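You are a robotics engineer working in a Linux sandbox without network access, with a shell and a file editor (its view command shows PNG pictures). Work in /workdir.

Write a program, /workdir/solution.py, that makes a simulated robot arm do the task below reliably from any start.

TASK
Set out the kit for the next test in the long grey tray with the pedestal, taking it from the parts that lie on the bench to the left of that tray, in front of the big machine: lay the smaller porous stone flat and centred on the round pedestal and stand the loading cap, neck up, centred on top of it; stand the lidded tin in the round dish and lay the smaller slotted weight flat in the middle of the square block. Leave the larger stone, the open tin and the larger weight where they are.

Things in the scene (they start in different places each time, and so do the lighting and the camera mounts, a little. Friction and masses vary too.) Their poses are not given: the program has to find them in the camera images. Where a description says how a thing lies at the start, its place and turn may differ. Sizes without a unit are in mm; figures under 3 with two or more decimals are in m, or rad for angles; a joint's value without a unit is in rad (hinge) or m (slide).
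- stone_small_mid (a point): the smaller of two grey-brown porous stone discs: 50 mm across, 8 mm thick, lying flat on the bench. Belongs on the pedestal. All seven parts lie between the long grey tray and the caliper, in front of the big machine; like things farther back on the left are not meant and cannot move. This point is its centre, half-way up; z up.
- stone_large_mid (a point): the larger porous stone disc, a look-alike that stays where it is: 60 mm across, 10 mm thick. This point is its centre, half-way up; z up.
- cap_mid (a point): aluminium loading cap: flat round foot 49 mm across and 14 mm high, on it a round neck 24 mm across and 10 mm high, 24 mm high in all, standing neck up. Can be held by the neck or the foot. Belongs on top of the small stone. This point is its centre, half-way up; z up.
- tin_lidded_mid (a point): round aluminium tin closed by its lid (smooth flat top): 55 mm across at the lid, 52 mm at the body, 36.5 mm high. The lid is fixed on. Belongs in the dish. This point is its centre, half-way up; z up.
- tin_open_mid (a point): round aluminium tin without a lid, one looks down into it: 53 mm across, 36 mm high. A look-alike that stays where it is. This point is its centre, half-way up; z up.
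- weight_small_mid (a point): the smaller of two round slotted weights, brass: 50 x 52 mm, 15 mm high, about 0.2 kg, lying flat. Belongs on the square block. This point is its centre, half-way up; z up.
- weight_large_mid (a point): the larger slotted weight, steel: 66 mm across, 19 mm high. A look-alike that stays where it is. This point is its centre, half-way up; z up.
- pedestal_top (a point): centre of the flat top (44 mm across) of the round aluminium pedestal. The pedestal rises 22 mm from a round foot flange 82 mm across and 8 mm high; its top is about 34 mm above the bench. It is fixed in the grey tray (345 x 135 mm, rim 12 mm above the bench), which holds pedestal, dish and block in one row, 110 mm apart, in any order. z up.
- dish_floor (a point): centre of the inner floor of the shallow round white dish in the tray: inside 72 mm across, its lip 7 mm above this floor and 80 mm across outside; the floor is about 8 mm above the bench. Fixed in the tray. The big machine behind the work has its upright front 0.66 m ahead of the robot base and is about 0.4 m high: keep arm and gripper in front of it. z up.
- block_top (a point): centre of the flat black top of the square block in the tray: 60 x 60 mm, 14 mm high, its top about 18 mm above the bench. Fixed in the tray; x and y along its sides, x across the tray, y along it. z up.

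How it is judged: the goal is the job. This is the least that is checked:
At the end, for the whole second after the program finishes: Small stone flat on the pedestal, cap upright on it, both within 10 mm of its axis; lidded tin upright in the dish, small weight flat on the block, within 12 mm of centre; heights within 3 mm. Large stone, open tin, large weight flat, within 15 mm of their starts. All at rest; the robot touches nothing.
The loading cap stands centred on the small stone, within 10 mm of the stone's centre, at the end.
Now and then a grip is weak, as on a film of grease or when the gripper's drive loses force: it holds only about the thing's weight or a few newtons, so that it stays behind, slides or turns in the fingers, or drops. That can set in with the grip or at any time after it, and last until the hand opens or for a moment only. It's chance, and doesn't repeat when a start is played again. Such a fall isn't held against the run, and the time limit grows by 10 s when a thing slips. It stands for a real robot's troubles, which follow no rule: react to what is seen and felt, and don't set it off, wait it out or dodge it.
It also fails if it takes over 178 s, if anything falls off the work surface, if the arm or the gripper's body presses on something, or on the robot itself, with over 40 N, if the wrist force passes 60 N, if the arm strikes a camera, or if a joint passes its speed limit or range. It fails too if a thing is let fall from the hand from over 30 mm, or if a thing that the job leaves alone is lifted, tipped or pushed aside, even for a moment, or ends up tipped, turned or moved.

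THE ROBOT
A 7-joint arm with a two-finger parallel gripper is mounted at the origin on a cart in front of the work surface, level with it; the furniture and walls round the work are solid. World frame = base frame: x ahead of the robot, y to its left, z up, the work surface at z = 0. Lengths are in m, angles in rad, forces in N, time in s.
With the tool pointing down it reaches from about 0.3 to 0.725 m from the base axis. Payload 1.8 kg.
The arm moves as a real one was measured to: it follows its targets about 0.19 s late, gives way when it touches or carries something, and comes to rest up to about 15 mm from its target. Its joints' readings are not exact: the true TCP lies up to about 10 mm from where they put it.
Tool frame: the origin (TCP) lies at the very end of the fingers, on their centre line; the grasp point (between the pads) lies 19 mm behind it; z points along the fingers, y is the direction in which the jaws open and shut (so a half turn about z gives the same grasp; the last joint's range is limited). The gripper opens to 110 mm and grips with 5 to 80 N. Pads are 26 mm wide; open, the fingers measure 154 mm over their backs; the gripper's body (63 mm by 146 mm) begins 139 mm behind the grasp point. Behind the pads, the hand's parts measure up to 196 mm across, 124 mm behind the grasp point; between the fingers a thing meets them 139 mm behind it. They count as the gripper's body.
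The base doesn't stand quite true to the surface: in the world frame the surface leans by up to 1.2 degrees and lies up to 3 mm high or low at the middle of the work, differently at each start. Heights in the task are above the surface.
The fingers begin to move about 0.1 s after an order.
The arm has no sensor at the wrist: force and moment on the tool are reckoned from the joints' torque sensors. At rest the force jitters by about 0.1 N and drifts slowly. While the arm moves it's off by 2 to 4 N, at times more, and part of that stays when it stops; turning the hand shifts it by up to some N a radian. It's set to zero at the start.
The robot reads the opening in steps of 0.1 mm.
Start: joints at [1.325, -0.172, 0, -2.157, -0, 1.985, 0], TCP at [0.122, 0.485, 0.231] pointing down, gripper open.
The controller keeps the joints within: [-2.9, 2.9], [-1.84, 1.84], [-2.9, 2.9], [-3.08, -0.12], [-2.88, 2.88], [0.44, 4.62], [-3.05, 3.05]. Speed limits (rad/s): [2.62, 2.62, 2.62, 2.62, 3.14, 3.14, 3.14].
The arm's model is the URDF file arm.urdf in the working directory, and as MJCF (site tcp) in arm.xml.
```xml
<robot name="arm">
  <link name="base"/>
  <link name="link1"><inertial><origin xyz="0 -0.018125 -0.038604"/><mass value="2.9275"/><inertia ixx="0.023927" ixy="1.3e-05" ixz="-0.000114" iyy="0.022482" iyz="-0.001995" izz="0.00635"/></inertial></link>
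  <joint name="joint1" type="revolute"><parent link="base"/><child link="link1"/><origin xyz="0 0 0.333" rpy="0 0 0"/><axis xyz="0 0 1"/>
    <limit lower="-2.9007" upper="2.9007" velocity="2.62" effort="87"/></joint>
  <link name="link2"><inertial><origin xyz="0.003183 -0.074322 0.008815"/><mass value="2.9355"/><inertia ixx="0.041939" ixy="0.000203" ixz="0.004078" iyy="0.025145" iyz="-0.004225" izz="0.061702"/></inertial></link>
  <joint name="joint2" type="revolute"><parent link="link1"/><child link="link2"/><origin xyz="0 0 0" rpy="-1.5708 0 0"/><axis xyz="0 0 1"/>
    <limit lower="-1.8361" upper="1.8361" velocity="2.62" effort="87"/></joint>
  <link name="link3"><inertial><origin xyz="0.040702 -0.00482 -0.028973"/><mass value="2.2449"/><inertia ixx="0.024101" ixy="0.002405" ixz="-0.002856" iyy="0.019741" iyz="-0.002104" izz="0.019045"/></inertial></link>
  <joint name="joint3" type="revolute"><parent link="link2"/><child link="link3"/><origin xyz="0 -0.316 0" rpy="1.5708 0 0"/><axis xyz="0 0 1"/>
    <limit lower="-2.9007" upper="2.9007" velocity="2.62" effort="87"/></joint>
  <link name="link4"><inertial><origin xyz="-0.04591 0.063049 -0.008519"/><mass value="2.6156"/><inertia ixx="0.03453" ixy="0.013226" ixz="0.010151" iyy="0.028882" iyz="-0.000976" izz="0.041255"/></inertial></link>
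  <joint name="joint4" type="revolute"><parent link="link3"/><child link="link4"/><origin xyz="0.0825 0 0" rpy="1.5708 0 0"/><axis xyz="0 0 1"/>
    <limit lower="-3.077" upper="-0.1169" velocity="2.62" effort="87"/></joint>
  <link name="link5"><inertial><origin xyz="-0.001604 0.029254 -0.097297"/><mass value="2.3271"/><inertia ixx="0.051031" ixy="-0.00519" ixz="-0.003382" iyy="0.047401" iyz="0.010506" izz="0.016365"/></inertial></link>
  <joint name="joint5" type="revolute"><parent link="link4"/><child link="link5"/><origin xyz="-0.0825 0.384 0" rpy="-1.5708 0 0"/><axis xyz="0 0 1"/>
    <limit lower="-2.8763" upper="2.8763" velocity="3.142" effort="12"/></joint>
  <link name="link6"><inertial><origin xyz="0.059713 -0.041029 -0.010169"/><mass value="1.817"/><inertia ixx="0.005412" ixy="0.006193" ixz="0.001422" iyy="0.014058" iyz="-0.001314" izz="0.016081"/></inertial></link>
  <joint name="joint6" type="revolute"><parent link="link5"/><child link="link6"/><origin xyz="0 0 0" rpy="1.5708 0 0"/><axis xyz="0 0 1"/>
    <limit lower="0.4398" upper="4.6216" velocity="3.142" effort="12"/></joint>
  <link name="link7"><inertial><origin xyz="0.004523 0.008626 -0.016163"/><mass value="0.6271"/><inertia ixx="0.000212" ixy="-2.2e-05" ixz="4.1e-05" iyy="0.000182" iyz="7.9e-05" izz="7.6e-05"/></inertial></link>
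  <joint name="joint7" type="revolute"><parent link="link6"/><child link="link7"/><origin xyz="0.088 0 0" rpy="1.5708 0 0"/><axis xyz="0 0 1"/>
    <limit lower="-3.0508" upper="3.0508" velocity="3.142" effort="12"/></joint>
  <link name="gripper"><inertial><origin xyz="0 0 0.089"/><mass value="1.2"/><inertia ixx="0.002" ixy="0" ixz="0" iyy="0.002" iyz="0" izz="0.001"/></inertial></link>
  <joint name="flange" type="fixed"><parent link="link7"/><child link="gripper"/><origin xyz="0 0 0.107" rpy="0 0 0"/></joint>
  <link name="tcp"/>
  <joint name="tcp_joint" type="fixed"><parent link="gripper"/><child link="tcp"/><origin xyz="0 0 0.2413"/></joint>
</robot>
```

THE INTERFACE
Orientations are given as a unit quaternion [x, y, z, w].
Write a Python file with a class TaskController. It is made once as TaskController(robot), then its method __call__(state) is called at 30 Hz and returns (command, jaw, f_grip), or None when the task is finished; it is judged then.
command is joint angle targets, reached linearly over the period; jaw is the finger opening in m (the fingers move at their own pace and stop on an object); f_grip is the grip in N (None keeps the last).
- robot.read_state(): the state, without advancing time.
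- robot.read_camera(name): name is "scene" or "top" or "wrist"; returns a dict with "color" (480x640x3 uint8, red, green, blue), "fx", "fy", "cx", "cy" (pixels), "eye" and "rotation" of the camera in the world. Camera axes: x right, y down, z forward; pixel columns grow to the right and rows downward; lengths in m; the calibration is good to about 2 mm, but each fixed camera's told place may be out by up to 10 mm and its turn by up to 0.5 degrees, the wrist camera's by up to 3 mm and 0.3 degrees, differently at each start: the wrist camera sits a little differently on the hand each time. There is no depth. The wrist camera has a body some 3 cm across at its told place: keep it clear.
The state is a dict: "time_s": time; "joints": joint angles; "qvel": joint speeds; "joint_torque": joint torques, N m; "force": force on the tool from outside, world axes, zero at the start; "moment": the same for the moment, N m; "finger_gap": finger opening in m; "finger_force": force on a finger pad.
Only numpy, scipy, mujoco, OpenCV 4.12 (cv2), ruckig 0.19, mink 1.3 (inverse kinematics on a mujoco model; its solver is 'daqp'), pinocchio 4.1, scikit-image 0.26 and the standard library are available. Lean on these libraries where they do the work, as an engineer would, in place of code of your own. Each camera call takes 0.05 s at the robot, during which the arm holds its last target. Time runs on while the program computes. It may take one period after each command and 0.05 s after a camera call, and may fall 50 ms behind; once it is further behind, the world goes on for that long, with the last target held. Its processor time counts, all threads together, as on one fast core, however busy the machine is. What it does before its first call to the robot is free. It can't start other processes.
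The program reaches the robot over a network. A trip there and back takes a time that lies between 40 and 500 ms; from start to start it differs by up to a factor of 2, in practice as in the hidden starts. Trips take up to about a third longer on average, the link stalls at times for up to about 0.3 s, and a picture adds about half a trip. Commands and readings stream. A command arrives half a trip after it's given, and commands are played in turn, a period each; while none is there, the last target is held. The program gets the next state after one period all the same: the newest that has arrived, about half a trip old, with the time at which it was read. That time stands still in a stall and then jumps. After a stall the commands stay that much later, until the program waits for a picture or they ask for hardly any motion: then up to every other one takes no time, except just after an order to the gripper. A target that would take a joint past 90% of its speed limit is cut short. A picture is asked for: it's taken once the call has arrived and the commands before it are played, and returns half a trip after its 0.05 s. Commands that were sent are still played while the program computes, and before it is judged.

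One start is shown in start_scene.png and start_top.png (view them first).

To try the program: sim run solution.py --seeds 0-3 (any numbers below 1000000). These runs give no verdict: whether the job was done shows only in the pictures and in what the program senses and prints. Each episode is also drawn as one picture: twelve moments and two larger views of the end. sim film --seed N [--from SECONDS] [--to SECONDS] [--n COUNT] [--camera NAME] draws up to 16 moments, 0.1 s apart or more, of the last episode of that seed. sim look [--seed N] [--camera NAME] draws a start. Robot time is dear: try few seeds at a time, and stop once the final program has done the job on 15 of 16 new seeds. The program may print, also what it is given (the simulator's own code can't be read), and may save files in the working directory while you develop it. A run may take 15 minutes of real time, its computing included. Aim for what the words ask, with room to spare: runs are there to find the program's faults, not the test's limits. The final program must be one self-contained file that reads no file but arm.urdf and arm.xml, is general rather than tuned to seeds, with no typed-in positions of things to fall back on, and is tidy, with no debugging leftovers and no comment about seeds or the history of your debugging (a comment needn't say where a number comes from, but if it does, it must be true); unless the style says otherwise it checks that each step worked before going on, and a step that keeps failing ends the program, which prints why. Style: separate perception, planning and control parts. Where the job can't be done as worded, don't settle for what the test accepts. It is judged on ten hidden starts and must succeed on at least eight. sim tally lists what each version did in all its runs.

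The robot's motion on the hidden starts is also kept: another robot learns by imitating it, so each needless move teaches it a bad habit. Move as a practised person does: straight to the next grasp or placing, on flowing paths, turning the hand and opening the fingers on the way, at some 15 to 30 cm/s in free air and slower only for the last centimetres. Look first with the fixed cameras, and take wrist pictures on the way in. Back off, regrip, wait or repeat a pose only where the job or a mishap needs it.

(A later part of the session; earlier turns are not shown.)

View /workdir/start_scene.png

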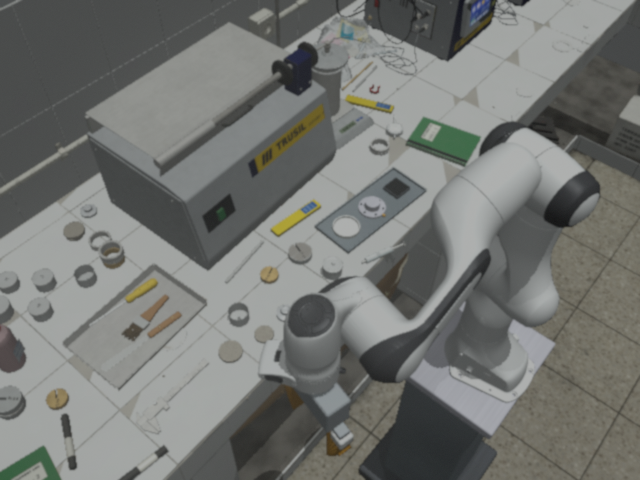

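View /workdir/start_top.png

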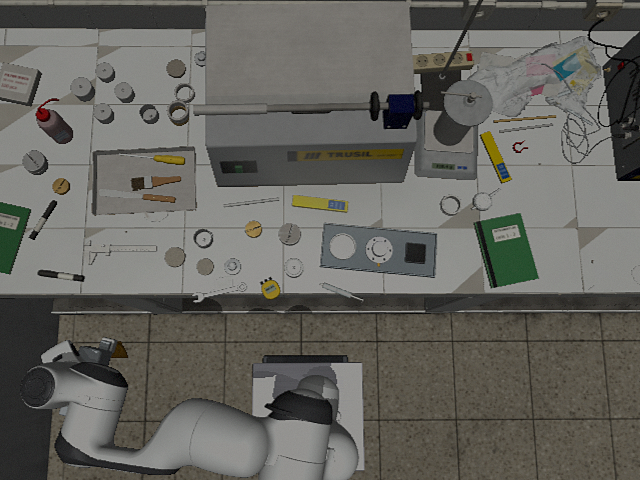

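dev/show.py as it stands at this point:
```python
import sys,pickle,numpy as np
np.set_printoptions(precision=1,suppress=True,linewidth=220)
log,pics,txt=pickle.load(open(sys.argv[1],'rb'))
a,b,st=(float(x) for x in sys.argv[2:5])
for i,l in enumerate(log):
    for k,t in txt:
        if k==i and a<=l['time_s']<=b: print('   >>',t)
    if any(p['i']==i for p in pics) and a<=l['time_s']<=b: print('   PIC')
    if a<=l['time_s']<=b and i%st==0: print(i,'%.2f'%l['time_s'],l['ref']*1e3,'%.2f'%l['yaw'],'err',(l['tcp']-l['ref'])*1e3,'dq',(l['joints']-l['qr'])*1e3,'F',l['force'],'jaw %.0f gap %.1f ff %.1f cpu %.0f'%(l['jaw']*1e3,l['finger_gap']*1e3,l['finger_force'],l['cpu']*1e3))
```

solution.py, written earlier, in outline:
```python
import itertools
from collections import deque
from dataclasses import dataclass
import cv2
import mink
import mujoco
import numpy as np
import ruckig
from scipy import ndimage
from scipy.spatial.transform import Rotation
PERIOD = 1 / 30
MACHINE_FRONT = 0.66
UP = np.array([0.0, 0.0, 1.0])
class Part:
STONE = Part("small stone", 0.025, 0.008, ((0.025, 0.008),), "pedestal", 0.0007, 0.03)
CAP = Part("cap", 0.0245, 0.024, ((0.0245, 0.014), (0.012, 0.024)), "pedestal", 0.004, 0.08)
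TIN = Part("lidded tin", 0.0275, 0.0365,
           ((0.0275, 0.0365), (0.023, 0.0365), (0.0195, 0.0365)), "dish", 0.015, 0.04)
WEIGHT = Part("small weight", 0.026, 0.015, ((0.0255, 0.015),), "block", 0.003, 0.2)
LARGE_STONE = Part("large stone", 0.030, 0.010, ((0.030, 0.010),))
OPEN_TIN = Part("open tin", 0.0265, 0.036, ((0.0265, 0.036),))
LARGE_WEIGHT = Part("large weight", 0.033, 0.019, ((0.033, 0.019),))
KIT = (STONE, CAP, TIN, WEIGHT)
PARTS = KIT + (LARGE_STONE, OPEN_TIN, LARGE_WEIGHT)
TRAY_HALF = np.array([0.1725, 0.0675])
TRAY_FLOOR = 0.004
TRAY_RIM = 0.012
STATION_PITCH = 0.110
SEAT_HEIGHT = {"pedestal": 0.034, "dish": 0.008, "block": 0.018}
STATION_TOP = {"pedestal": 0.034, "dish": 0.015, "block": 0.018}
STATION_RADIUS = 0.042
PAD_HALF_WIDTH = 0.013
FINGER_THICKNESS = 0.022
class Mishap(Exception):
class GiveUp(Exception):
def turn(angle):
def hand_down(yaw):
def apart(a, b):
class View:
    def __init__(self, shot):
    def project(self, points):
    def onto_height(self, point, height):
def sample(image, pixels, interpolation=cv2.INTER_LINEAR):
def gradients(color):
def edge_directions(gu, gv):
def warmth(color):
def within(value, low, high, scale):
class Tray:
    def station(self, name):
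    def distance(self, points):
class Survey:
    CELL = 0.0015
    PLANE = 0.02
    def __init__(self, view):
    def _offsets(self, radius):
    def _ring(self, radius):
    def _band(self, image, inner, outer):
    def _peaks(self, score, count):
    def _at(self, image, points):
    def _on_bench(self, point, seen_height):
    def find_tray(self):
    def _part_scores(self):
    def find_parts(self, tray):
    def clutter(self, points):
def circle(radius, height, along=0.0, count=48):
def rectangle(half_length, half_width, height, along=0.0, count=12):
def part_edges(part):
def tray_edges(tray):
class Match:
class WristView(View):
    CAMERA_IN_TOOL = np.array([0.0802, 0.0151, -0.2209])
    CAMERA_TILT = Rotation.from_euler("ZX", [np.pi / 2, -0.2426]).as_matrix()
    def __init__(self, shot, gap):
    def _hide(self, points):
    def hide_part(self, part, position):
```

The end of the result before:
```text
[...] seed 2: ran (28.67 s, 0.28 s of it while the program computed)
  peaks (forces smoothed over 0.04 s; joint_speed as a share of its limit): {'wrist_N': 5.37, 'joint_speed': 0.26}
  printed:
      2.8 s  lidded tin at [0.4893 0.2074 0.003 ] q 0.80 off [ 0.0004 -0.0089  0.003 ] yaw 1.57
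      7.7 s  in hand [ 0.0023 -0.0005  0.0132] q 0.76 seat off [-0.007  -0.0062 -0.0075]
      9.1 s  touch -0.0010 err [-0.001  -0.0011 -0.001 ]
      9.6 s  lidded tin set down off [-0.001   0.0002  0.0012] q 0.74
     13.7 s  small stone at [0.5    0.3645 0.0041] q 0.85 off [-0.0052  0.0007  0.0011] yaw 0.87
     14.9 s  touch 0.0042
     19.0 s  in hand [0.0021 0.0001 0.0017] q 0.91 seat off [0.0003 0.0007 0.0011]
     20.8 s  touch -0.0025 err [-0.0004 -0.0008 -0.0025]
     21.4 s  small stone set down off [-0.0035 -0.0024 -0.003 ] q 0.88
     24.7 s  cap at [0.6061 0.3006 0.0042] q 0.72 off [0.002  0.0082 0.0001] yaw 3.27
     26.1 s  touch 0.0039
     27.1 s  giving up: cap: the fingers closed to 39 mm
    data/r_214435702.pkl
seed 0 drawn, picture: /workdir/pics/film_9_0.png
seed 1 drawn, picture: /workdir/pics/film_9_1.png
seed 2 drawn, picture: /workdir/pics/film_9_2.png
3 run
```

```bash
cd /workdir; cat > dev/over.py <<'E'
import sys,pickle;sys.path.insert(0,'.')
from solution import *
T=[]
for f in sys.argv[1:]:
  log,pics,txt=pickle.load(open(f,'rb'))
  for c in pics:
    if c['name']!='wrist': continue
    v=WristView(c,c['gap']);im=cv2.resize(c['color'][...,::-1],None,fx=2,fy=2,interpolation=cv2.INTER_CUBIC);im=np.clip(im*(235/np.percentile(im,98)),0,255).astype('u1')
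    for e,a,k,p,h,q in c['calls']:
        for u in v._outline(e,np.append(p,h))[1]: cv2.circle(im,tuple(np.round((u*2+.5)*4).astype(int)),4,(0,0,255),-1,cv2.LINE_AA,2)
    T.append(im[340:720,370:750])
T+=[T[0]*0]*(-len(T)%6)
im=np.vstack([np.hstack(T[i:i+6]) for i in range(0,len(T),6)]);cv2.imwrite('/tmp/z.png',cv2.resize(im,None,fx=.85,fy=.85,interpolation=cv2.INTER_AREA))
E
python dev/over.py data/r_214440520.pkl data/r_214438759.pkl data/r_214435702.pkl; python dev/show.py data/r_214435702.pkl 25.5 29 1
```

View /tmp/z.png

View /workdir/pics/film_9_2.png

```text
681 25.52 [606.1 300.6  17.1] 3.27 err [-1.7 -7.1 42.2] dq [-13.1 -71.8   4.5   0.6   0.  -75.   -8.9] F [-1.3 -1.4  2.7] jaw 69 gap 69.0 ff 0.0 cpu 0
682 25.56 [606.1 300.6  14.5] 3.27 err [-1.2 -5.1 41. ] dq [-10.7 -67.2   4.5   5.    0.  -74.5  -5.6] F [-0.7 -0.7  2.4] jaw 69 gap 69.0 ff 0.0 cpu 0
683 25.58 [606.1 300.6  12.7] 3.27 err [-1.  -3.9 40.3] dq [ -9.3 -64.5   4.5   7.3   0.  -74.2  -3.8] F [-0.3 -0.3  1.5] jaw 69 gap 69.0 ff 0.0 cpu 0
684 25.63 [606.1 300.6  11.4] 3.27 err [-0.9 -2.2 36. ] dq [ -7.1 -56.    4.5   9.4   0.  -68.2  -1.1] F [-0.9  0.2  1.3] jaw 69 gap 69.0 ff 0.0 cpu 0
685 25.67 [606.1 300.6  10.4] 3.27 err [-1.  -1.6 32.9] dq [ -6.4 -50.7   4.5   9.5   0.  -63.5  -0.1] F [-1.  -0.2  1.5] jaw 69 gap 69.0 ff 0.0 cpu 0
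686 25.68 [606.1 300.6   9.4] 3.27 err [-1.  -1.5 31.6] dq [ -6.1 -48.7   4.5   9.3   0.  -61.5   0.2] F [-1.1 -0.5  1. ] jaw 69 gap 69.0 ff 0.0 cpu 0
687 25.72 [606.1 300.6   8.4] 3.27 err [-1.  -1.4 27.8] dq [ -6.  -43.1   4.5   8.    0.  -54.9   0.5] F [-0.9 -0.5 -0.3] jaw 69 gap 69.0 ff 0.0 cpu 0
688 25.77 [606.1 300.6   7.4] 3.27 err [-1.1 -1.5 21.3] dq [ -6.  -33.7   4.4   5.3   0.  -43.2   0.7] F [-0.2 -0.2  0. ] jaw 69 gap 69.0 ff 0.0 cpu 0
689 25.79 [606.1 300.6   6.4] 3.27 err [-1.2 -1.5 18.6] dq [ -6.  -29.8   4.4   4.2   0.  -38.5   0.8] F [-0.3 -0.1 -0.5] jaw 69 gap 69.0 ff 0.0 cpu 0
690 25.83 [606.1 300.6   5.4] 3.27 err [-1.3 -1.5 13.9] dq [ -6.  -22.9   4.4   2.6   0.  -30.3   0.9] F [-0.   0.3 -0.6] jaw 69 gap 69.0 ff 0.0 cpu 0
691 25.87 [606.1 300.6   4.4] 3.27 err [-1.3 -1.5 11.2] dq [ -6.  -18.6   4.4   1.8   0.  -25.4   0.9] F [ 0.1  0.2 -1. ] jaw 69 gap 69.0 ff 0.0 cpu 0
692 25.90 [606.1 300.6   3.4] 3.27 err [-1.3 -1.5  9.2] dq [ -6.  -15.6   4.4   1.3   0.  -21.9   0.9] F [ 0.3 -0.1 -1.3] jaw 69 gap 69.0 ff 0.0 cpu 0
693 25.93 [606.1 300.6   2.7] 3.27 err [-1.3 -1.5  7.9] dq [ -6.  -13.6   4.4   1.1   0.  -19.6   0.9] F [ 0.7 -0.1 -0.7] jaw 69 gap 69.0 ff 0.0 cpu 0
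694 25.94 [606.1 300.6   2.2] 3.27 err [-1.2 -1.5  8. ] dq [ -6.  -13.7   4.4   1.1   0.  -19.7   0.9] F [ 0.6 -0.3 -0.7] jaw 69 gap 69.0 ff 0.0 cpu 0
695 25.98 [606.1 300.6   1.8] 3.27 err [-1.1 -1.4  7.4] dq [ -6.  -12.6   4.4   1.1   0.  -18.2   0.9] F [ 0.6 -0.2  0.1] jaw 69 gap 69.0 ff 0.0 cpu 0
696 26.02 [606.1 300.6   1.4] 3.27 err [-1.  -1.3  6.9] dq [ -6.  -11.8   4.4   1.    0.  -16.9   0.9] F [ 0.6 -0.   1.9] jaw 69 gap 69.0 ff 0.6 cpu 0
   >> touch 0.0039
697 26.06 [606.1 300.6   1.1] 3.27 err [-0.9 -1.3  7. ] dq [ -6.  -11.9   4.4   1.    0.  -16.9   0.9] F [ 0.3 -0.1  2.8] jaw 69 gap 69.0 ff 1.1 cpu 0
698 26.09 [606.1 300.6   0.9] 3.27 err [-0.9 -1.3  7. ] dq [ -6.  -11.9   4.4   1.    0.  -16.8   0.9] F [ 0.1 -0.4  3.4] jaw 69 gap 69.0 ff 1.4 cpu 0
699 26.12 [606.1 300.6   1.2] 3.27 err [-0.9 -1.3  6.6] dq [ -6.  -11.3   4.4   0.9   0.  -16.    0.9] F [ 0.1 -0.6  3.6] jaw 69 gap 69.0 ff 1.5 cpu 0
700 26.15 [606.1 300.6   2.2] 3.27 err [-0.9 -1.3  5.7] dq [ -6.   -9.8   4.4   0.6   0.  -14.2   0.9] F [ 0.1 -0.6  3.8] jaw 69 gap 69.0 ff 1.5 cpu 0
701 26.20 [606.1 300.6   3.7] 3.27 err [-0.9 -1.3  4.1] dq [ -6.   -7.4   4.4   0.1   0.  -11.1   0.9] F [-0.1 -0.7  4.3] jaw 69 gap 69.0 ff 1.7 cpu 0
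702 26.23 [606.1 300.6   5.5] 3.27 err [-0.9 -1.3  2.2] dq [-6.  -4.5  4.4 -0.5  0.  -7.4  0.9] F [-0.2 -0.8  4.7] jaw 69 gap 69.0 ff 2.0 cpu 0
703 26.27 [606.1 300.6   7.4] 3.27 err [-0.8 -1.3  0.2] dq [-6.  -1.4  4.4 -0.9  0.  -3.7  0.9] F [-0.4 -0.8  4.5] jaw 69 gap 69.0 ff 2.0 cpu 0
704 26.29 [606.1 300.6   9.2] 3.27 err [-0.8 -1.3 -1.6] dq [-6.   1.5  4.4 -1.3  0.  -0.5  0.9] F [-0.5 -0.8  4.7] jaw 69 gap 69.0 ff 2.0 cpu 0
705 26.32 [606.1 300.6  10.7] 3.27 err [-0.8 -1.3 -3. ] dq [-6.   3.8  4.4 -1.6  0.   2.1  0.9] F [-0.6 -0.8  4.7] jaw 69 gap 69.0 ff 2.0 cpu 0
706 26.37 [606.1 300.6  11.6] 3.27 err [-0.9 -1.3 -4. ] dq [-6.   5.2  4.4 -1.9  0.   3.9  0.9] F [-0.6 -0.9  4.9] jaw 69 gap 69.0 ff 2.1 cpu 0
707 26.37 [606.1 300.6  12. ] 3.27 err [-0.9 -1.3 -4.4] dq [-6.   5.8  4.4 -2.   0.   4.6  0.9] F [-0.6 -0.9  4.9] jaw 69 gap 69.0 ff 2.1 cpu 0
708 26.37 [606.1 300.6  12.1] 3.27 err [-0.9 -1.3 -4.5] dq [-6.   6.   4.4 -2.1  0.   4.8  0.9] F [-0.6 -0.9  4.9] jaw 69 gap 69.0 ff 2.1 cpu 0
709 26.37 [606.1 300.6  12.1] 3.27 err [-0.9 -1.3 -4.5] dq [-6.   6.   4.4 -2.1  0.   4.8  0.9] F [-0.6 -0.9  4.9] jaw 69 gap 69.0 ff 2.1 cpu 0
710 26.37 [606.1 300.6  12.1] 3.27 err [-0.9 -1.3 -4.5] dq [-6.   6.   4.4 -2.1  0.   4.8  0.9] F [-0.6 -0.9  4.9] jaw 31 gap 69.0 ff 2.1 cpu 0
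711 26.37 [606.1 300.6  12.1] 3.27 err [-0.9 -1.3 -4.5] dq [-6.   6.   4.4 -2.1  0.   4.8  0.9] F [-0.6 -0.9  4.9] jaw 31 gap 69.0 ff 2.1 cpu 0
712 26.54 [606.1 300.6  12.1] 3.27 err [-0.8 -1.3 -3.2] dq [-6.   3.7  4.4 -2.2  0.   3.   0.9] F [-0.2 -1.3  0.1] jaw 31 gap 69.0 ff 0.1 cpu 0
713 26.57 [606.1 300.6  12.1] 3.27 err [-0.8 -1.3 -2.5] dq [-6.   2.6  4.4 -2.2  0.   2.2  0.9] F [ 0.3 -1.6 -0.1] jaw 31 gap 69.0 ff 0.0 cpu 0
714 26.62 [606.1 300.6  12.1] 3.27 err [-0.5 -1.1 -1. ] dq [-6.   0.1  4.4 -2.2  0.   0.9  1. ] F [-0.4 -1.9  0.4] jaw 31 gap 69.0 ff 0.0 cpu 0
715 26.65 [606.1 300.6  12.1] 3.27 err [-0.4 -1.1 -0.4] dq [-6.  -0.6  4.4 -1.9  0.   0.1  1. ] F [-0.6 -1.8  0.4] jaw 31 gap 69.0 ff 0.0 cpu 0
716 26.69 [606.1 300.6  12.1] 3.27 err [-0.2 -1.   0.3] dq [-6.  -1.3  4.4 -1.3  0.  -1.   1. ] F [-0.4 -2.   0.6] jaw 31 gap 69.0 ff 0.0 cpu 0
717 26.73 [606.1 300.6  12.1] 3.27 err [-0.1 -0.9  0.5] dq [-6.  -1.4  4.4 -0.7  0.  -1.7  1. ] F [-0.3 -2.   0.5] jaw 31 gap 69.0 ff 0.0 cpu 0
718 26.76 [606.1 300.6  12.1] 3.27 err [-0.1 -0.9  0.5] dq [-6.  -1.4  4.4 -0.6  0.  -1.9  1. ] F [-0.4 -2.2  0.3] jaw 31 gap 69.0 ff 0.0 cpu 0
719 26.78 [606.1 300.6  12.1] 3.27 err [-0.2 -1.   0.5] dq [-6.  -1.4  4.4 -0.6  0.  -2.2  1. ] F [-0.6 -2.1  0.2] jaw 31 gap 69.0 ff 0.0 cpu 0
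720 26.82 [606.1 300.6  12.1] 3.27 err [-0.4 -1.1  0.4] dq [-6.  -1.3  4.4 -0.6  0.  -2.8  1. ] F [-0.8 -2.   0.3] jaw 31 gap 69.0 ff 0.0 cpu 0
721 26.85 [606.1 300.6  12.1] 3.27 err [-0.5 -1.1  0.4] dq [-6.  -1.3  4.4 -0.6  0.  -3.   1. ] F [-0.6 -2.1  0.7] jaw 31 gap 69.0 ff 0.0 cpu 0
722 26.88 [606.1 300.6  12.1] 3.27 err [-0.5 -1.1  0.4] dq [-6.  -1.3  4.4 -0.6  0.  -3.   1. ] F [-0.7 -2.2  0.6] jaw 31 gap 68.4 ff 0.0 cpu 0
723 26.93 [606.1 300.6  12.1] 3.27 err [-0.5 -1.1  0.4] dq [-6.  -1.3  4.4 -0.6  0.  -3.   1. ] F [-0.7 -2.1  0.6] jaw 31 gap 59.9 ff 0.0 cpu 0
724 26.96 [606.1 300.6  12.1] 3.27 err [-0.5 -1.1  0.4] dq [-6.  -1.3  4.4 -0.6  0.  -3.   1. ] F [-0.9 -1.3  0.4] jaw 31 gap 49.1 ff 1.2 cpu 0
725 26.98 [606.1 300.6  12.1] 3.27 err [-0.5 -1.1  0.4] dq [-5.8 -1.3  4.4 -0.5 -0.1 -3.2  1.1] F [-0.2 -4.6 -0.1] jaw 31 gap 41.7 ff 17.9 cpu 0
726 27.02 [606.1 300.6  12.1] 3.27 err [-0.6 -1.2  0.4] dq [-5.7 -1.3  4.2 -0.4 -0.3 -3.6  1.2] F [-0.8 -1.9 -0.7] jaw 31 gap 39.4 ff 24.9 cpu 0
727 27.06 [606.1 300.6  12.1] 3.27 err [-0.6 -1.2  0.4] dq [-5.7 -1.3  4.2 -0.4 -0.3 -3.6  1.2] F [-0.7 -2.  -0.5] jaw 31 gap 39.2 ff 24.8 cpu 0
```

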